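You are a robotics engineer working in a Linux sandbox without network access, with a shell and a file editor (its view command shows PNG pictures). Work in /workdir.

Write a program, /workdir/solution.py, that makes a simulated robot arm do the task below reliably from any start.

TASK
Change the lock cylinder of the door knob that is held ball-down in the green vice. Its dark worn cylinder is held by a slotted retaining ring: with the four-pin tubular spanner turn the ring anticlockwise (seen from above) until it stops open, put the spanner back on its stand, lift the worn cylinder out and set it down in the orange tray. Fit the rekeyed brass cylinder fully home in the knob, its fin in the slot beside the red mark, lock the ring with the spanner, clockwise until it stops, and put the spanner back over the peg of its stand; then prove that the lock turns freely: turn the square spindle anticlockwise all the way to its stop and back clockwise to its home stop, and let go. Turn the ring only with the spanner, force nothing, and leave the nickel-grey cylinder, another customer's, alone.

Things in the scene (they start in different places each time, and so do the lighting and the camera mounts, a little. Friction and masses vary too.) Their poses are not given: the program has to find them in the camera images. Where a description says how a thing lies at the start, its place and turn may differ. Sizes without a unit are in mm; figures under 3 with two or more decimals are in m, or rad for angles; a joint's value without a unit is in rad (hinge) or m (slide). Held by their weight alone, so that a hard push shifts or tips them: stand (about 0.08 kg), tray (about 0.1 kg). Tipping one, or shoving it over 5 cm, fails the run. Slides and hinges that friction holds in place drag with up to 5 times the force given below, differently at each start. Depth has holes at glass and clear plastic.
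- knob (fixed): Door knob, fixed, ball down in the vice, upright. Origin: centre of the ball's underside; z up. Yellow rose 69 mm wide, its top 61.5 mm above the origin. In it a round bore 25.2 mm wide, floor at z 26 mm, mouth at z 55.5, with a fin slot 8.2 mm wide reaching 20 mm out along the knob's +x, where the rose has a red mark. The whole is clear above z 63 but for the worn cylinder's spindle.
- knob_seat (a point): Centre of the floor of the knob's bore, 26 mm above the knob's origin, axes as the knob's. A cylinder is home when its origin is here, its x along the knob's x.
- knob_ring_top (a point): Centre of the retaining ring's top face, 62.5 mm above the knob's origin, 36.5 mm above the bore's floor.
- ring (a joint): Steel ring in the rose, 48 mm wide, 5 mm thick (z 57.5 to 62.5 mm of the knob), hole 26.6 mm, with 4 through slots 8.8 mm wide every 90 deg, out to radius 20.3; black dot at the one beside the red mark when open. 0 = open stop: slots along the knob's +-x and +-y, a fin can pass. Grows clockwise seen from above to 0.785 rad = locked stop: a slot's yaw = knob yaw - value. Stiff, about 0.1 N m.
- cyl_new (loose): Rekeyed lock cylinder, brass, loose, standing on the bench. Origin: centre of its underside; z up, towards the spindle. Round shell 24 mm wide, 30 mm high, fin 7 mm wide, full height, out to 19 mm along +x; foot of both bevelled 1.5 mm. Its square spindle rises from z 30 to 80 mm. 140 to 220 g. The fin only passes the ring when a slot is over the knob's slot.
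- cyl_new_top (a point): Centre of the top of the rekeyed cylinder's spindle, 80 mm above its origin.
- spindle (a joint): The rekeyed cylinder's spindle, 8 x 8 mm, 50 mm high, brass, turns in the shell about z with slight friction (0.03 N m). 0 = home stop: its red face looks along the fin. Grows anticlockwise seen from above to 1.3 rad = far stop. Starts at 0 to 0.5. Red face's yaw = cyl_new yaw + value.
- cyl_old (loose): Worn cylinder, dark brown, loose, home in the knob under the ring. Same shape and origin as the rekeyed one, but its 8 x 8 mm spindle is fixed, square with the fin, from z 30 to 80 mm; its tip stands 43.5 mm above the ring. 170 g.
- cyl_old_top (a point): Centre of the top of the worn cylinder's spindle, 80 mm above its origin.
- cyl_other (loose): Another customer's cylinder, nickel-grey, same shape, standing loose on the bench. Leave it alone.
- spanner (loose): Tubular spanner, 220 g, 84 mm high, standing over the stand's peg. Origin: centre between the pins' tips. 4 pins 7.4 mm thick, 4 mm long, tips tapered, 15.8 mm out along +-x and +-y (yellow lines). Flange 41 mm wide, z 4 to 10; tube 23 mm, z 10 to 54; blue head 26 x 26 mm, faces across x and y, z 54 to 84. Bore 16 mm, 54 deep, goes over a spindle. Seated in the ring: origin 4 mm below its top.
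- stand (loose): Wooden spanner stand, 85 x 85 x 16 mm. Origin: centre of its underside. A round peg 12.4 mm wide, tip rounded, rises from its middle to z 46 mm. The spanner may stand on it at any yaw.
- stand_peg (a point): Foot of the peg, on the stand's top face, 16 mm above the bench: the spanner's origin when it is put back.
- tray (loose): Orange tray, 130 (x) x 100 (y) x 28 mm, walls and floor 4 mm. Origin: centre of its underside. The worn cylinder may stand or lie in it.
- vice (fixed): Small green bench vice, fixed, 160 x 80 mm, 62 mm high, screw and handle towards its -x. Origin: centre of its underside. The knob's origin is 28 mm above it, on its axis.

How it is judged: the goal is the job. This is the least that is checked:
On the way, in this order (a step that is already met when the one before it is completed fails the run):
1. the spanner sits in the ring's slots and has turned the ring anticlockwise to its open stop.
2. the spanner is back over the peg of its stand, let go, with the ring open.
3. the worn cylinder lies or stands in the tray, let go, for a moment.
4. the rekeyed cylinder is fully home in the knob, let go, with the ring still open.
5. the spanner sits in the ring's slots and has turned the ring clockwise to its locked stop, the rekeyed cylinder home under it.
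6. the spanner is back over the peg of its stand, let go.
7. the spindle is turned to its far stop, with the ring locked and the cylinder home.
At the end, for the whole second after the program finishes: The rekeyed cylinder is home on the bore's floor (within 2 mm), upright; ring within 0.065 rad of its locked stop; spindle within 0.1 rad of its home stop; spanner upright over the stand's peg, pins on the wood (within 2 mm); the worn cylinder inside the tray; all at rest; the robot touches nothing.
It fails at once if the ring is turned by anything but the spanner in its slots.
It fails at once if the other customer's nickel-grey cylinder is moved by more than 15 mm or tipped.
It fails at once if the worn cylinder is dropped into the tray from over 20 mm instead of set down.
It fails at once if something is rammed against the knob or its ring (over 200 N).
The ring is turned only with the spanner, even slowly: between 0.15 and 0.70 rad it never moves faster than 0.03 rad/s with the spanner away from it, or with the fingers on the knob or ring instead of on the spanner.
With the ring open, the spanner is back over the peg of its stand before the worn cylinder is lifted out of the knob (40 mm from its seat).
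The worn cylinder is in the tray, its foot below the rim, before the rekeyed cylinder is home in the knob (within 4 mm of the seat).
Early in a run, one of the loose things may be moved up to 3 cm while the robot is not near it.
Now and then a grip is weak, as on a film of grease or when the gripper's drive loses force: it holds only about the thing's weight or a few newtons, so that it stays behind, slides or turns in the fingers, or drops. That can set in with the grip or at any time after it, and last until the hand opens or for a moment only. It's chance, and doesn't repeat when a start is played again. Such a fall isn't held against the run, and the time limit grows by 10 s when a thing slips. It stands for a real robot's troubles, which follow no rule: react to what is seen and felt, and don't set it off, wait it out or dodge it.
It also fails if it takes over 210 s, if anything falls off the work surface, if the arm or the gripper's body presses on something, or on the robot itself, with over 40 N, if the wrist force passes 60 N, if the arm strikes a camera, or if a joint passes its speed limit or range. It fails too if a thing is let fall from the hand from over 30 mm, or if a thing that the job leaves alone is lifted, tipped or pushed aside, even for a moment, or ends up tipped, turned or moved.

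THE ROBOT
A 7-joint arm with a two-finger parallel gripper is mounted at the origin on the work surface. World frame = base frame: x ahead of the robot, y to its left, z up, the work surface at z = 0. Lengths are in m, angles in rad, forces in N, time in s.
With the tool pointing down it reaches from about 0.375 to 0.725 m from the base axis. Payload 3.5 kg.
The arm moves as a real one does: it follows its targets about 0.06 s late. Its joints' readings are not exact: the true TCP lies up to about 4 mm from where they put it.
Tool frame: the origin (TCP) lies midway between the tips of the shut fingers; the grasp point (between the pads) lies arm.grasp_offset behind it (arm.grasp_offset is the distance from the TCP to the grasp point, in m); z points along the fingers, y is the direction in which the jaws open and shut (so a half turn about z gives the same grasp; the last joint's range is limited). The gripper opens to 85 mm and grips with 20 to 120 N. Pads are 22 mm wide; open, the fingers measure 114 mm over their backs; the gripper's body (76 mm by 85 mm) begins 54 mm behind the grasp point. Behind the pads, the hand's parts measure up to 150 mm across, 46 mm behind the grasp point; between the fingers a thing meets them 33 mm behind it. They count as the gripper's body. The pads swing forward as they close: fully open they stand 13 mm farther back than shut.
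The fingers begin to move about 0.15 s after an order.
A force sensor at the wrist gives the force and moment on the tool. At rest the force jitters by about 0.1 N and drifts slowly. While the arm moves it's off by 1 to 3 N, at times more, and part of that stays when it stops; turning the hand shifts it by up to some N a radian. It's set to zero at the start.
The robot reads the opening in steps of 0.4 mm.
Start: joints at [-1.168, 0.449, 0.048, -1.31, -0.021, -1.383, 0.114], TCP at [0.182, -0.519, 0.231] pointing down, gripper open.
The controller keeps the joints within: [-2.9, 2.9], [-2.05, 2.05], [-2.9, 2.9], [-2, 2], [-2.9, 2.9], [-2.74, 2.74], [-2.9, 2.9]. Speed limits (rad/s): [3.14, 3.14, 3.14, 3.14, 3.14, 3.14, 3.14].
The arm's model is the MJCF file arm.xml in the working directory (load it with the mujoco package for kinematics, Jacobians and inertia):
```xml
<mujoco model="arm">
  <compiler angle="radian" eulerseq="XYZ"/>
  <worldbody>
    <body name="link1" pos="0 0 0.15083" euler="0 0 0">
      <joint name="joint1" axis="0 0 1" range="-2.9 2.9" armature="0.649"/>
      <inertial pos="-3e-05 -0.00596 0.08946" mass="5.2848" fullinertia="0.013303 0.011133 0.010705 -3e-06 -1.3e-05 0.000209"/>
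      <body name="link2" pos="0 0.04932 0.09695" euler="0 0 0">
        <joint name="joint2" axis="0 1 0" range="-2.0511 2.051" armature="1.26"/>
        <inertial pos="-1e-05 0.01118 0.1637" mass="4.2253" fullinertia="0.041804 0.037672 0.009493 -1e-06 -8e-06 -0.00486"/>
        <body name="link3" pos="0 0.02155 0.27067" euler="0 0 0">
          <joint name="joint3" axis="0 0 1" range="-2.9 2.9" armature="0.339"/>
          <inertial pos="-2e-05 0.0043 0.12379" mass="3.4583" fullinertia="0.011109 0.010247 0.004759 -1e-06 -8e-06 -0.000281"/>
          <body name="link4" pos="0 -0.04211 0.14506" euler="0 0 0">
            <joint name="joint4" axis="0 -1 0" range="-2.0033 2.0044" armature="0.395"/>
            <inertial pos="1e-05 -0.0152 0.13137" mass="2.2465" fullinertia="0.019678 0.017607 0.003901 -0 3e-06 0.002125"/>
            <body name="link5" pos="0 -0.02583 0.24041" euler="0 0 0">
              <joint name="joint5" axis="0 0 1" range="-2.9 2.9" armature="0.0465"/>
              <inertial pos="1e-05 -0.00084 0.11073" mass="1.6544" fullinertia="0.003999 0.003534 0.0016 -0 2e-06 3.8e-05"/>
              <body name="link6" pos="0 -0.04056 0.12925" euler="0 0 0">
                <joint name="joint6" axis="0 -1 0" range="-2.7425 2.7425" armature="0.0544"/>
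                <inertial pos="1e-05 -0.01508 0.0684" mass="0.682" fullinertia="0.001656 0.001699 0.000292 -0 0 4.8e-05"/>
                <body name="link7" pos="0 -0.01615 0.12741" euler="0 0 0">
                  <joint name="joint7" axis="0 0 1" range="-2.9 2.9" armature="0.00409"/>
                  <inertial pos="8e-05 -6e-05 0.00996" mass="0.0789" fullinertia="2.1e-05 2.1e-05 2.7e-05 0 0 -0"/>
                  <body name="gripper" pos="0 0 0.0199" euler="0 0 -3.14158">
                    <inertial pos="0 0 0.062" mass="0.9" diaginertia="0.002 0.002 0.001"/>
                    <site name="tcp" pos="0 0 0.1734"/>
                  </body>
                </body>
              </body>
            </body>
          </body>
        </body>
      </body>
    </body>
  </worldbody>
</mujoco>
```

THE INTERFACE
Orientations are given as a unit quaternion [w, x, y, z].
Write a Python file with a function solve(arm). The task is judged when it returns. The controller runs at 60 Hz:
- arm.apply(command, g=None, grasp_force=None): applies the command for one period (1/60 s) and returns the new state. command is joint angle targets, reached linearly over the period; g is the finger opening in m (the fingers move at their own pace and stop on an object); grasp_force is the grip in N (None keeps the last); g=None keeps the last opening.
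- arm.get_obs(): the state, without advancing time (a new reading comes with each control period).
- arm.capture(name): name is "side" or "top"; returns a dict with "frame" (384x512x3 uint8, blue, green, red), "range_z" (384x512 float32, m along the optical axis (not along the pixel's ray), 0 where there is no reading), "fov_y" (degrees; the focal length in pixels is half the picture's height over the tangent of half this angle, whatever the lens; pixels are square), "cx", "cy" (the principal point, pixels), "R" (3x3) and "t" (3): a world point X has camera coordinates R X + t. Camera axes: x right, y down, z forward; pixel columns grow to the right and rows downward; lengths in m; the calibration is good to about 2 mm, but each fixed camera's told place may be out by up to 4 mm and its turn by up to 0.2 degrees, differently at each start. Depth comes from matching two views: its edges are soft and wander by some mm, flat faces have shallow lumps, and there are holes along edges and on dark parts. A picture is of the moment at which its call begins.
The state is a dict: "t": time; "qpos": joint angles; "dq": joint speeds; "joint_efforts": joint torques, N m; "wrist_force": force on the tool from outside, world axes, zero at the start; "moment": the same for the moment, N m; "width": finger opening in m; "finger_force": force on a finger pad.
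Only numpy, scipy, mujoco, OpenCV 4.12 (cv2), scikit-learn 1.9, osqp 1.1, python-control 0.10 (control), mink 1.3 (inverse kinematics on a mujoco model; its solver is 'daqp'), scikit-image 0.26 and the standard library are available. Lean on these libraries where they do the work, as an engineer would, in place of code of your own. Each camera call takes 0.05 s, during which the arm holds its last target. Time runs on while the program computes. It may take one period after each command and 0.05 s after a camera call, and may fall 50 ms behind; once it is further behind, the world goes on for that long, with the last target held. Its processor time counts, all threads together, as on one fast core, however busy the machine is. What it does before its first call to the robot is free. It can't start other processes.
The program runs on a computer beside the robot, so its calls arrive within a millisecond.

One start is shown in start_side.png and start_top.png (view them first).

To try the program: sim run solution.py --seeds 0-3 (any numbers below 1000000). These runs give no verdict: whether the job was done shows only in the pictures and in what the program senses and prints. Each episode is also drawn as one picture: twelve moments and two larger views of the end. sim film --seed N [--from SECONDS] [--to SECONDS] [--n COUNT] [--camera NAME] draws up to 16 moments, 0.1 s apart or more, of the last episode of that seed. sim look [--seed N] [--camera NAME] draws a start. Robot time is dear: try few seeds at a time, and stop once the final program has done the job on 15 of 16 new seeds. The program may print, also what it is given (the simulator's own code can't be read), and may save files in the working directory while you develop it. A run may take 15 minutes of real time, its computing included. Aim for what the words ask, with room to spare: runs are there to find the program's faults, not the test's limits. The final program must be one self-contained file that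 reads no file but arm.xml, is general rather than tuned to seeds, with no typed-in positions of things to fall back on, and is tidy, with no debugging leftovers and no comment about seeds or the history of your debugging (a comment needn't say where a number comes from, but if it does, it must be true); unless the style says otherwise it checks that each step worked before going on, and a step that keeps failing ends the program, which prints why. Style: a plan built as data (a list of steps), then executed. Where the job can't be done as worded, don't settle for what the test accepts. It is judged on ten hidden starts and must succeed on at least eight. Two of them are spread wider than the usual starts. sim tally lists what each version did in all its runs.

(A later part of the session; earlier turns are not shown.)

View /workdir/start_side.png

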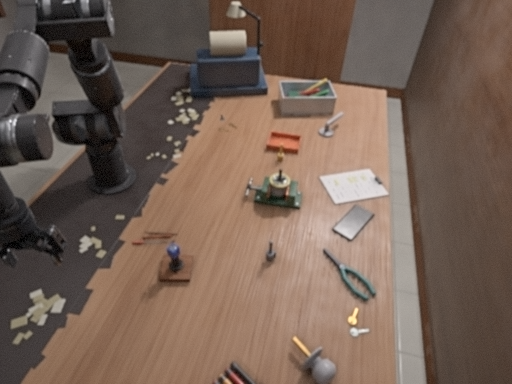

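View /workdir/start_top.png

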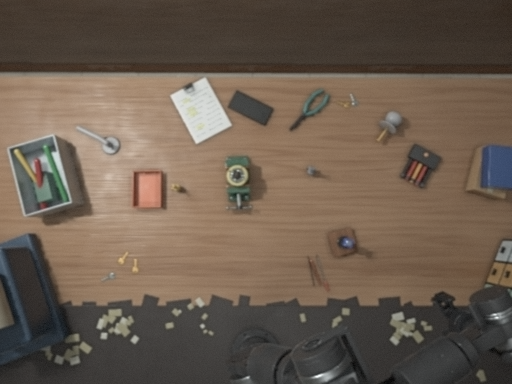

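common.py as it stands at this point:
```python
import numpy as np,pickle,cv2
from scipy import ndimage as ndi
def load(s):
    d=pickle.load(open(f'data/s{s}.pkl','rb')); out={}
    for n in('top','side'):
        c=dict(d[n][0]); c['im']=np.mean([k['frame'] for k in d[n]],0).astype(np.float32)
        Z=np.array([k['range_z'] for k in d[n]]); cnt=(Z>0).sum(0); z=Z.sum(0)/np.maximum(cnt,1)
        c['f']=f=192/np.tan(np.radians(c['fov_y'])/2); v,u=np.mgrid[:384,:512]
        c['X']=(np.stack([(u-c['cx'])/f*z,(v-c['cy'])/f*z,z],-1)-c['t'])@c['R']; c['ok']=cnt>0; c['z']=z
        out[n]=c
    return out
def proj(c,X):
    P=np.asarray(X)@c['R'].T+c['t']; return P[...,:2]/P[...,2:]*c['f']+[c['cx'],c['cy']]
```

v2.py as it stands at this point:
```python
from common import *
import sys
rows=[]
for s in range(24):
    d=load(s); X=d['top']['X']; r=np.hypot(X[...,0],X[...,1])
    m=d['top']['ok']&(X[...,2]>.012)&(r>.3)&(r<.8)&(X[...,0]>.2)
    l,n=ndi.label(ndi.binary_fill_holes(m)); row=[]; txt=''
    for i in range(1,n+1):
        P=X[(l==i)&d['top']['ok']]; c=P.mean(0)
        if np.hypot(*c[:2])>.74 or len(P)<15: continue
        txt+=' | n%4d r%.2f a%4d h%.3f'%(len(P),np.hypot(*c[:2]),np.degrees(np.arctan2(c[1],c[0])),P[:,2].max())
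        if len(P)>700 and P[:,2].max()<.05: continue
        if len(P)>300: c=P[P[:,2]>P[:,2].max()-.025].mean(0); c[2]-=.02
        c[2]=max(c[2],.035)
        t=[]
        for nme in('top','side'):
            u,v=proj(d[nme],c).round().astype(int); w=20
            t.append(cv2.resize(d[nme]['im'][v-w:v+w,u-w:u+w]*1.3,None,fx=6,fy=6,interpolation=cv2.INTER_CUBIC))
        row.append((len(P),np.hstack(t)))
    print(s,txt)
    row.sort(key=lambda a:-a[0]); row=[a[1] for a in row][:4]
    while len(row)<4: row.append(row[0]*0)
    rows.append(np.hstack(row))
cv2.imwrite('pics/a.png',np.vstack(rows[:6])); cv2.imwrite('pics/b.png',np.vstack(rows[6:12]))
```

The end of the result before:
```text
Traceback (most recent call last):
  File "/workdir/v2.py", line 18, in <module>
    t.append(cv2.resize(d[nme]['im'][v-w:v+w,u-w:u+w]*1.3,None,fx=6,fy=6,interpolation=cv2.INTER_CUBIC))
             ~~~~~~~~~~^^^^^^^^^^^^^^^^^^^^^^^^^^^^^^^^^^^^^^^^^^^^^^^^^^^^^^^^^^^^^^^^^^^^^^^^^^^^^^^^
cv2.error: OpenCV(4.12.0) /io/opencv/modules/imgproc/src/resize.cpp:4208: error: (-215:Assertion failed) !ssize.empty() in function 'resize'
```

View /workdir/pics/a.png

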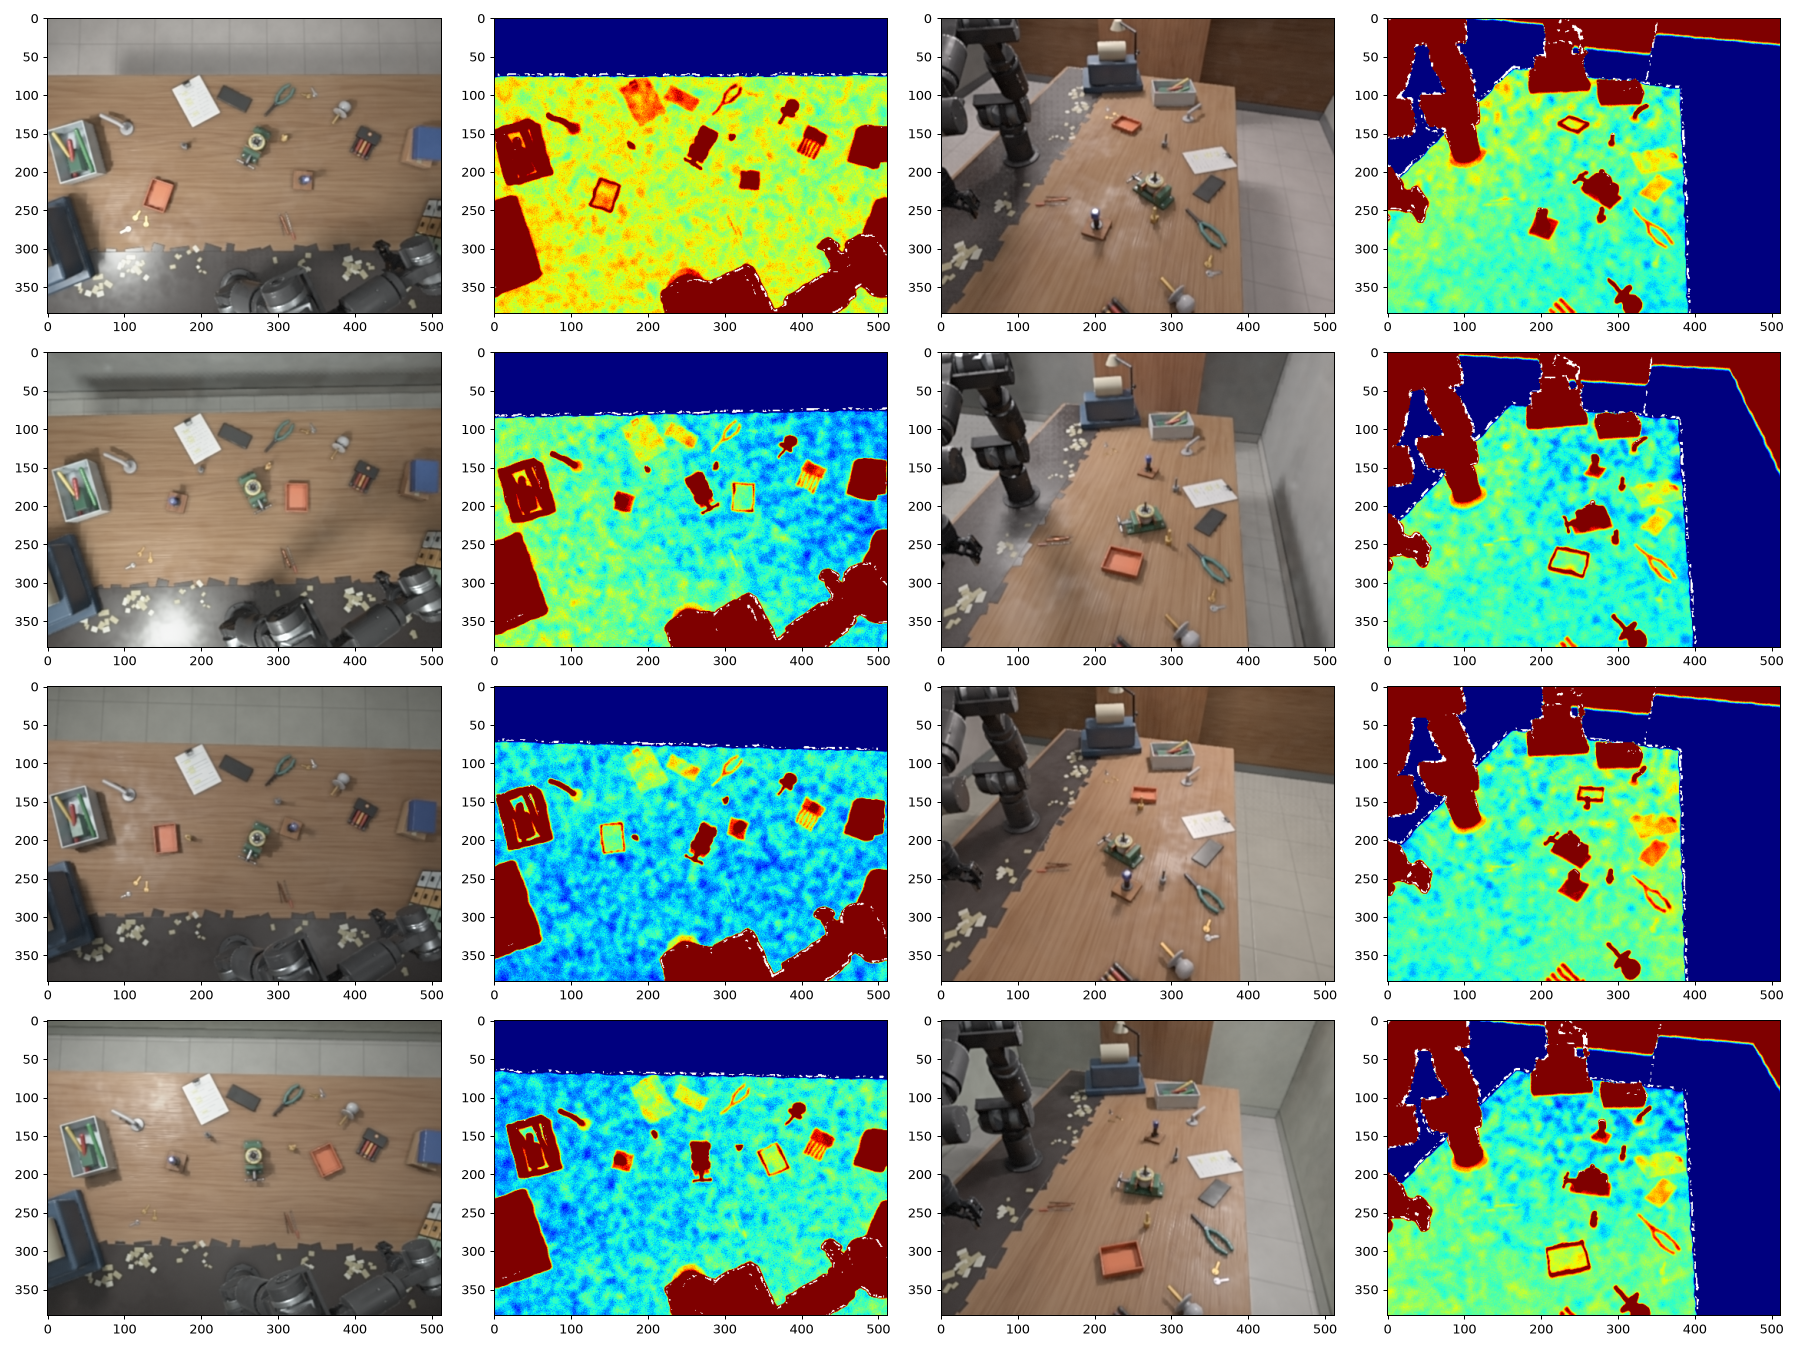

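```bash
cd /workdir; sed -i 's/or len(P)<15: continue/or len(P)<15 or P[:,2].max()>.16 or c[0]<.25: continue/' v2.py; python3 v2.py
```

View /workdir/pics/a.png

```text
0  | n1200 r0.63 a  -6 h0.122 | n  62 r0.71 a -17 h0.058 | n  75 r0.69 a  21 h0.060 | n 562 r0.56 a -30 h0.103 | n1209 r0.55 a  41 h0.024
1  | n  51 r0.71 a -10 h0.053 | n  44 r0.72 a  15 h0.050 | n1061 r0.59 a  -5 h0.110 | n  29 r0.64 a -19 h0.017 | n 429 r0.62 a  29 h0.097 | n  19 r0.57 a -30 h0.017
2  | n  47 r0.73 a -14 h0.048 | n 287 r0.63 a -22 h0.097 | n 998 r0.52 a  -8 h0.110 | n  43 r0.58 a  23 h0.053
3  | n  61 r0.70 a  14 h0.057 | n1002 r0.57 a  -3 h0.109 | n  52 r0.66 a -19 h0.053 | n  54 r0.73 a -34 h0.017 | n  47 r0.66 a -29 h0.019 | n 261 r0.64 a  30 h0.099 | n  20 r0.70 a -39 h0.017
4  | n  64 r0.67 a -15 h0.058 | n  51 r0.68 a  27 h0.058 | n1120 r0.49 a   0 h0.109 | n 478 r0.56 a  37 h0.102 | n  32 r0.53 a -33 h0.019 | n  98 r0.57 a -41 h0.021 | n  21 r0.48 a -35 h0.018
5  | n  58 r0.69 a  17 h0.058 | n1104 r0.55 a   2 h0.115 | n 409 r0.59 a -26 h0.098 | n  41 r0.56 a -12 h0.060 | n  54 r0.50 a  34 h0.018 | n  21 r0.47 a  24 h0.015
6  | n  49 r0.68 a -20 h0.054 | n  48 r0.56 a  14 h0.054 | n1110 r0.47 a   8 h0.111 | n  39 r0.63 a  36 h0.016 | n  27 r0.58 a  33 h0.017 | n 402 r0.44 a -22 h0.101
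7  | n  59 r0.72 a  16 h0.058 | n1048 r0.62 a   5 h0.110 | n  21 r0.71 a -30 h0.017 | n  41 r0.58 a -13 h0.056 | n 230 r0.60 a  40 h0.098
8  | n  50 r0.69 a  15 h0.058 | n  47 r0.64 a -21 h0.050 | n1115 r0.50 a   2 h0.109 | n 463 r0.66 a  37 h0.099 | n  19 r0.51 a -42 h0.017
9  | n  61 r0.70 a  17 h0.062 | n  57 r0.68 a -22 h0.063 | n1089 r0.56 a  25 h0.020 | n1186 r0.47 a  10 h0.113 | n 524 r0.48 a -28 h0.102
10  | n  73 r0.73 a  16 h0.054 | n1134 r0.58 a  -4 h0.113 | n 523 r0.65 a  32 h0.104 | n  54 r0.62 a -27 h0.057 | n  65 r0.55 a -32 h0.018 | n 191 r0.47 a -35 h0.020
11  | n  47 r0.68 a -15 h0.059 | n  65 r0.67 a -22 h0.017 | n  43 r0.70 a -31 h0.017 | n  48 r0.53 a   9 h0.054 | n1068 r0.46 a -14 h0.110 | n 401 r0.43 a  27 h0.100
12  | n1159 r0.60 a   8 h0.112 | n  68 r0.68 a  21 h0.060 | n 132 r0.65 a  33 h0.021 | n  25 r0.67 a  26 h0.017 | n  38 r0.63 a  24 h0.019 | n  40 r0.58 a  -9 h0.056 | n  67 r0.56 a  29 h0.024 | n 453 r0.56 a -41 h0.102
13  | n1254 r0.59 a  -5 h0.117 | n  86 r0.73 a -22 h0.062 | n  84 r0.62 a  12 h0.060 | n1218 r0.51 a  19 h0.028 | n 653 r0.57 a -30 h0.109
14  | n1189 r0.60 a  10 h0.120 | n  71 r0.66 a  24 h0.057 | n 557 r0.56 a  22 h0.104 | n  51 r0.57 a -15 h0.053 | n1130 r0.50 a -27 h0.023
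15  | n 159 r0.69 a  18 h0.070 | n1300 r0.58 a -30 h0.027 | n  32 r0.56 a   5 h0.014 | n  90 r0.57 a -15 h0.067 | n1334 r0.44 a   7 h0.122 | n 710 r0.53 a  27 h0.108 | n  18 r0.66 a -39 h0.014 | n  88 r0.46 a -19 h0.014 | n  17 r0.72 a  51 h0.013 | n  91 r0.59 a  46 h0.016 | n  16 r0.43 a  -5 h0.013 | n  22 r0.38 a  29 h0.014 | n 139 r0.52 a  54 h0.015 | n  26 r0.57 a  56 h0.014 | n 288 r0.38 a  46 h0.016 | n  32 r0.40 a -42 h0.015 | n  34 r0.34 a -38 h0.016
16  | n  53 r0.71 a -12 h0.059 | n  57 r0.69 a  16 h0.059 | n 536 r0.57 a -31 h0.104 | n1242 r0.42 a  13 h0.118 | n 288 r0.54 a  43 h0.022
17  | n1256 r0.66 a -11 h0.121 | n  65 r0.67 a  16 h0.061 | n 598 r0.60 a  29 h0.110 | n  70 r0.62 a -25 h0.062 | n1165 r0.50 a -22 h0.024
18  | n  44 r0.67 a  16 h0.046 | n  42 r0.63 a -14 h0.051 | n1035 r0.45 a  -6 h0.100 | n 402 r0.45 a  22 h0.100 | n  19 r0.51 a -35 h0.017
19  | n  49 r0.67 a   9 h0.053 | n  60 r0.68 a -17 h0.055 | n  17 r0.73 a -32 h0.015 | n1086 r0.53 a   3 h0.111 | n  46 r0.68 a -36 h0.016 | n  15 r0.60 a -31 h0.015 | n 409 r0.53 a  42 h0.100
20  | n  71 r0.69 a  14 h0.061 | n 409 r0.58 a  15 h0.023 | n  75 r0.60 a -22 h0.063 | n1204 r0.45 a  -2 h0.116 | n 649 r0.61 a -37 h0.108
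21  | n1168 r0.67 a   5 h0.116 | n  64 r0.69 a  18 h0.060 | n  50 r0.64 a  -9 h0.064 | n  19 r0.58 a  12 h0.017 | n  70 r0.57 a  19 h0.019 | n 457 r0.62 a -40 h0.101 | n  31 r0.50 a  11 h0.017 | n  37 r0.49 a  21 h0.018
22  | n  71 r0.71 a -15 h0.059 | n  64 r0.71 a  17 h0.057 | n1237 r0.55 a   2 h0.118 | n 135 r0.62 a -25 h0.017 | n 118 r0.56 a -20 h0.021 | n 548 r0.54 a  14 h0.100
23  | n  50 r0.73 a  16 h0.054 | n1110 r0.60 a   7 h0.112 | n 148 r0.70 a  26 h0.020 | n 115 r0.64 a  21 h0.022 | n  58 r0.57 a -20 h0.060 | n 501 r0.50 a -28 h0.101
[ WARN:0@2.990] global loadsave.cpp:1063 imwrite_ Unsupported depth image for selected encoder is fallbacked to CV_8U.
```

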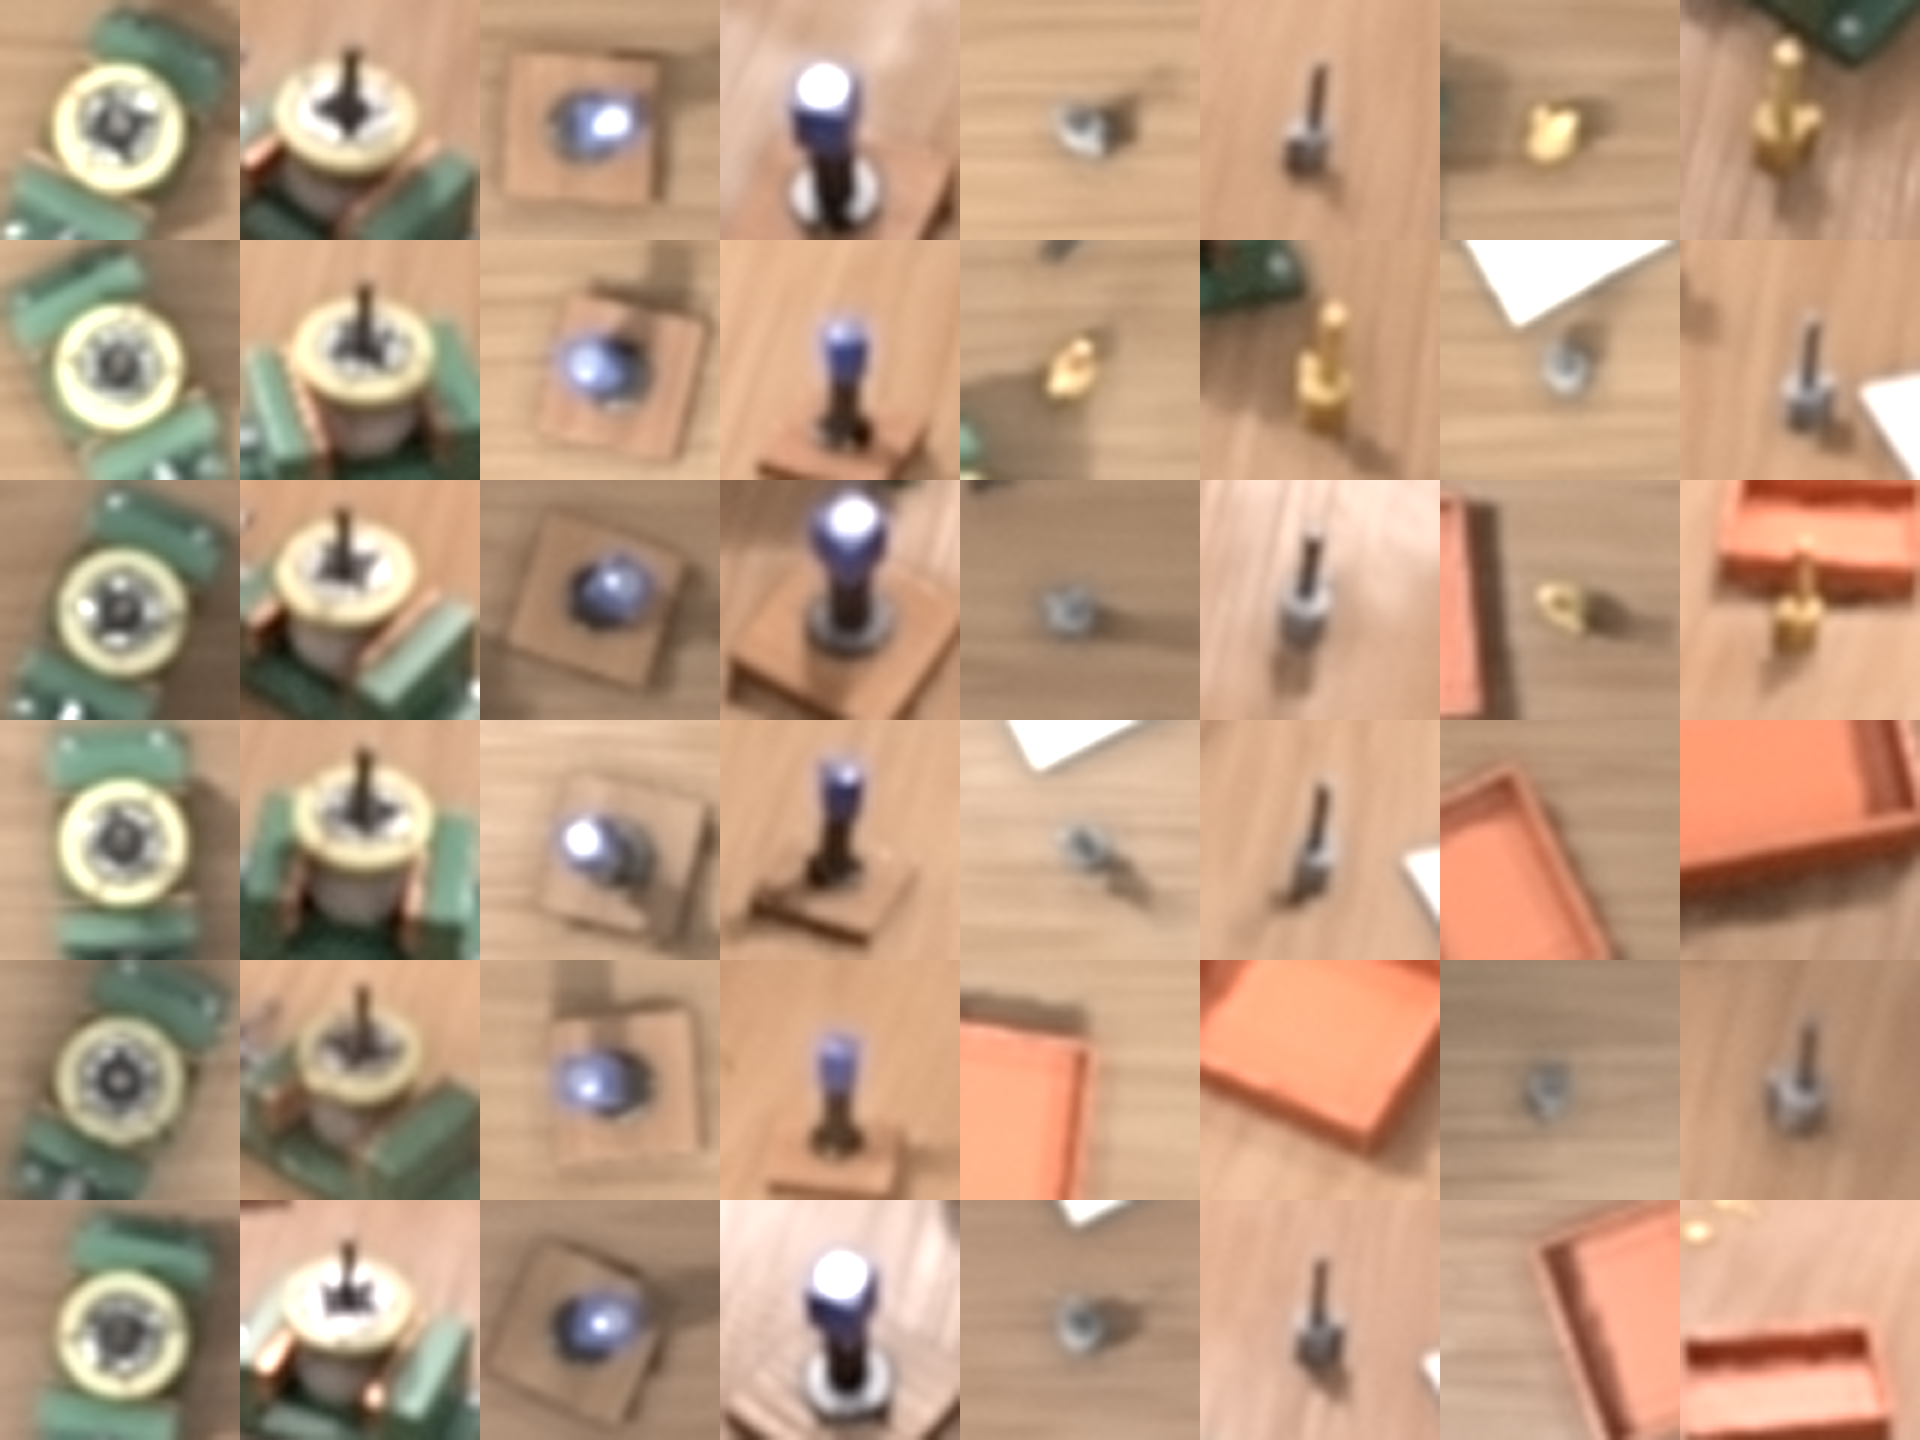

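```bash
cd /workdir; cat >> common.py <<'E'
def rect(c,ctr,z,half,n,key='im'):
    g=np.linspace(half,-half,n); X=np.stack([*np.meshgrid(ctr[0]+g,ctr[1]+g,indexing='ij'),np.full((n,n),z)],-1)
    uv=proj(c,X).astype(np.float32); return cv2.remap(c[key],uv[...,0],uv[...,1],cv2.INTER_CUBIC)
E
cat > v3.py <<'E'
from common import *
T=[]
for s in range(16):
    d=load(s); c=d['top']; X=c['X']; im=c['im']; r=np.hypot(X[...,0],X[...,1])
    m=(X[...,2]>.075)&(X[...,2]<.11)&(r<.75)&(X[...,0]>.3)&(im[...,1]>1.2*im[...,0])&(im[...,1]>.88*im[...,2])&(im[...,1]<im[...,2])
    ctr=X[m].mean(0)
    a=rect(c,ctr,ctr[2],.045,220); b=rect(d['side'],ctr,.0895,.045,220)
    e=lambda a:cv2.applyColorMap(np.clip((np.log(a[...,2]/a[...,1]))*900,0,255).astype(np.uint8),cv2.COLORMAP_JET)
    T.append(np.hstack([a,e(a),b,e(b)]))
cv2.imwrite('pics/a.png',np.vstack([np.hstack(T[i:i+2]) for i in range(0,14,2)]).clip(0,255).astype(np.uint8))
E
python3 v3.py
```

View /workdir/pics/a.png

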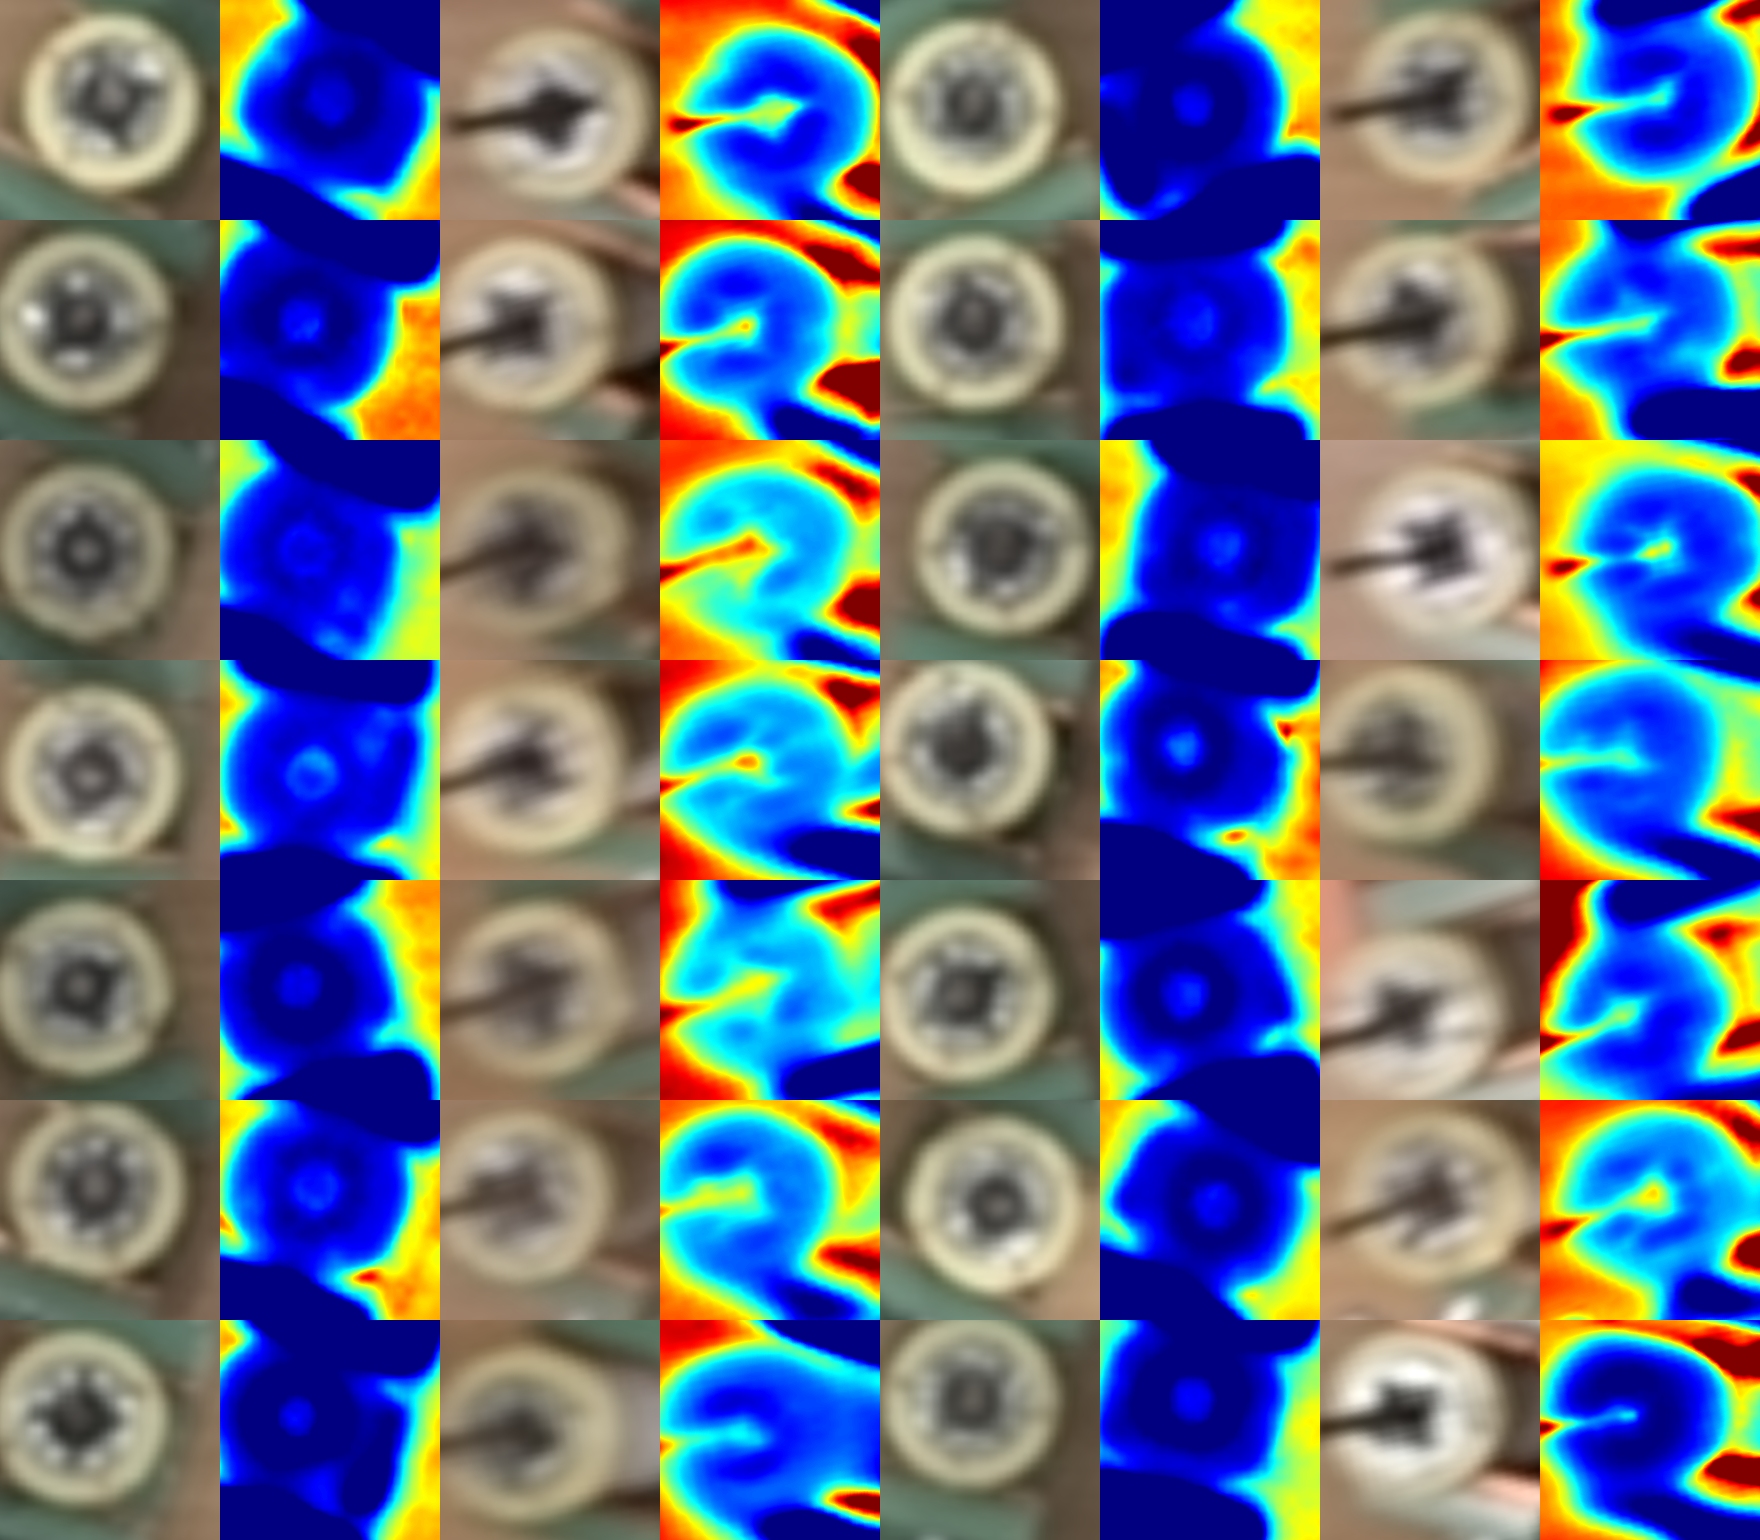

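```bash
cd /workdir; sim look --seed 3; cat >> common.py <<'E'
def level(c):
    X=c['X']; r=np.hypot(X[...,0],X[...,1]); m=c['ok']&(abs(X[...,2])<.025)&(r>.3)&(r<.8)&(X[...,0]>.2)
    P=X[m]; A=np.c_[P[:,:2],np.ones(len(P))]; k=np.ones(len(P),bool)
    for t in(.01,.006,.004,.004):
        w=np.linalg.lstsq(A[k],P[k,2],rcond=None)[0]; k=abs(A@w-P[:,2])<t
    c['h']=X[...,2]-X[...,:2]@w[:2]-w[2]; return w
E
cat > v4.py <<'E'
from common import *
T=[];H={'top':[],'side':[]}
for s in range(24):
    d=load(s); w=[level(d[n]) for n in d]; c=d['top']; X=c['X']; r=np.hypot(X[...,0],X[...,1])
    for n in H:H[n].append(d[n]['h'])
    l,n=ndi.label(c['ok']&(c['h']>.012)&(r>.3)&(r<.8)&(X[...,0]>.2)); best=None; txt=''
    for i in range(1,n+1):
        m=l==i
        if 20<m.sum()<130 and c['h'][m].max()>.035:
            col=c['im'][m&(c['h']>.025)].mean(0); sc=col[1]/col[0]; txt+=' %s %.2f'%(col.round(),sc)
            if best is None or sc>best[0]: best=(sc,X[m].mean(0))
    print(s,[(a[:2].round(4),round(a@[.55,0,1],4)) for a in w],txt)
    p=best[1]; p[2]=.03; t=[]
    for nme in('top','side'):
        u,v=proj(d[nme],p).round().astype(int); w=12 if nme=='top' else 18
        a=cv2.resize(d[nme]['im'][v-w:v+w,u-w:u+w],(156,156),interpolation=cv2.INTER_CUBIC)
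        y=(a[...,1]-.6*a[...,0]-.4*a[...,2])
        t+=[a*1.2,cv2.applyColorMap(np.clip(y*8+80,0,255).astype(np.uint8),cv2.COLORMAP_JET)]
    T.append(np.hstack(t))
cv2.imwrite('pics/a.png',np.vstack([np.hstack(T[i:i+3]) for i in range(0,24,3)]).clip(0,255).astype(np.uint8))
cv2.imwrite('pics/b.png',np.hstack([cv2.applyColorMap(np.clip(np.median(H[n],0)*25000+128,0,255).astype(np.uint8),cv2.COLORMAP_JET) for n in H]))
E
python3 v4.py; ls pics
```

View /workdir/pics/a.png

View /workdir/pics/b.png

```text
picture: /workdir/pics/look_1.png
0 [(array([-0.0004,  0.0015]), np.float64(0.0029)), (array([-0.0031,  0.0018]), np.float64(-0.0014))]  [129. 172. 196.] 1.34 [111. 118. 126.] 1.06 [120. 128. 135.] 1.07
1 [(array([-0.0008,  0.0041]), np.float64(-0.0028)), (array([-0.0009, -0.0008]), np.float64(-0.003))]  [108. 146. 176.] 1.35 [116. 122. 129.] 1.06
2 [(array([0.0034, 0.0002]), np.float64(-0.0048)), (array([0.0043, 0.0007]), np.float64(-0.0012))]  [ 92.  98. 106.] 1.07 [ 96. 130. 154.] 1.35
3 [(array([ 0.    , -0.0024]), np.float64(-0.0041)), (array([ 0.001 , -0.0038]), np.float64(-0.0024))]  [111. 118. 126.] 1.07 [108. 146. 172.] 1.35 [102. 111. 118.] 1.09
4 [(array([-0.0014, -0.0006]), np.float64(-0.0007)), (array([-0.0006,  0.0018]), np.float64(-0.0011))]  [ 91.  99. 108.] 1.09 [117. 161. 189.] 1.37 [151. 155. 156.] 1.03
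5 [(array([0.0005, 0.0006]), np.float64(-0.0016)), (array([0.0008, 0.0021]), np.float64(0.0012))]  [ 97. 100. 105.] 1.04 [110. 148. 171.] 1.34
6 [(array([ 0.0002, -0.0033]), np.float64(-0.0024)), (array([ 0.0028, -0.0012]), np.float64(-0.0018))]  [78. 84. 92.] 1.08 [112. 151. 176.] 1.35 [134. 139. 140.] 1.03
7 [(array([ 0.0022, -0.001 ]), np.float64(-0.0056)), (array([ 0.0011, -0.0003]), np.float64(0.0001))]  [103. 109. 121.] 1.06 [107. 144. 170.] 1.34 [120. 124. 129.] 1.04
8 [(array([-0.0003,  0.0003]), np.float64(-0.0027)), (array([-0.0005, -0.0021]), np.float64(-0.0023))]  [109. 116. 121.] 1.06 [ 94. 129. 149.] 1.37 [140. 144. 144.] 1.03
9 [(array([ 0.0006, -0.0004]), np.float64(0.002)), (array([-0.0017,  0.0028]), np.float64(-0.0002))]  [106. 112. 118.] 1.05 [105. 143. 170.] 1.37
10 [(array([0.0001, 0.0023]), np.float64(0.0008)), (array([-0.0016,  0.0027]), np.float64(0.002))]  [ 95. 101. 109.] 1.06 [106. 140. 163.] 1.32 [108. 115. 121.] 1.06
11 [(array([-0.0023, -0.0007]), np.float64(-0.0021)), (array([-0.0007,  0.0013]), np.float64(0.0029))]  [101. 109. 117.] 1.08 [ 84. 118. 141.] 1.42 [167. 173. 174.] 1.04
12 [(array([0.0013, 0.0025]), np.float64(-0.0002)), (array([-0.0001, -0.0001]), np.float64(0.002))]  [100. 105. 112.] 1.06 [104. 142. 164.] 1.37 [137. 142. 144.] 1.04
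13 [(array([ 0.002 , -0.0004]), np.float64(0.007)), (array([-0.003,  0.   ]), np.float64(-0.0005))]  [101. 107. 113.] 1.06 [108. 142. 166.] 1.32 [ 95. 104. 111.] 1.10
14 [(array([-0.0002, -0.0007]), np.float64(0.0032)), (array([ 0.0013, -0.0013]), np.float64(-0.0028))]  [101. 105. 111.] 1.04 [109. 145. 168.] 1.33 [126. 129. 129.] 1.02
15 [(array([-0.0025,  0.0018]), np.float64(0.0086)), (array([-0.0016, -0.0011]), np.float64(-0.0007))]  [112. 122. 132.] 1.08 [114. 153. 180.] 1.34 [141. 148. 151.] 1.05
16 [(array([-0.0002, -0.0022]), np.float64(0.0019)), (array([ 0.0018, -0.0007]), np.float64(0.0007))]  [125. 165. 192.] 1.32 [121. 127. 133.] 1.04 [171. 173. 170.] 1.01
17 [(array([-0.0022,  0.0017]), np.float64(0.0048)), (array([ 0.0008, -0.0019]), np.float64(0.0))]  [100. 105. 113.] 1.06 [107. 142. 170.] 1.34 [115. 124. 131.] 1.07
18 [(array([-0.001 ,  0.0021]), np.float64(-0.0042)), (array([0.001 , 0.0029]), np.float64(0.0027))]  [119. 124. 126.] 1.04 [ 95. 127. 148.] 1.33 [153. 159. 159.] 1.04
19 [(array([0.    , 0.0011]), np.float64(-0.0028)), (array([ 0.002 , -0.0002]), np.float64(-0.0007))]  [103. 137. 159.] 1.33 [ 98. 104. 112.] 1.06
20 [(array([-0.0018, -0.0034]), np.float64(0.0048)), (array([ 0.0017, -0.0026]), np.float64(-0.0048))]  [112. 115. 119.] 1.02 [ 84. 112. 130.] 1.33 [152. 154. 152.] 1.01
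21 [(array([0.0015, 0.0035]), np.float64(-0.0004)), (array([-0.001 ,  0.0012]), np.float64(-0.0017))]  [105. 111. 118.] 1.05 [104. 139. 162.] 1.33
22 [(array([0.    , 0.0012]), np.float64(0.0009)), (array([-0.0017,  0.0004]), np.float64(0.002))]  [116. 123. 135.] 1.06 [123. 163. 192.] 1.33 [123. 129. 136.] 1.05
23 [(array([ 0.0012, -0.0007]), np.float64(-0.0002)), (array([-0.0027, -0.0003]), np.float64(0.0018))]  [110. 115. 120.] 1.04 [111. 147. 168.] 1.32 [144. 148. 147.] 1.02
a.png
b.png
look_1.png
```

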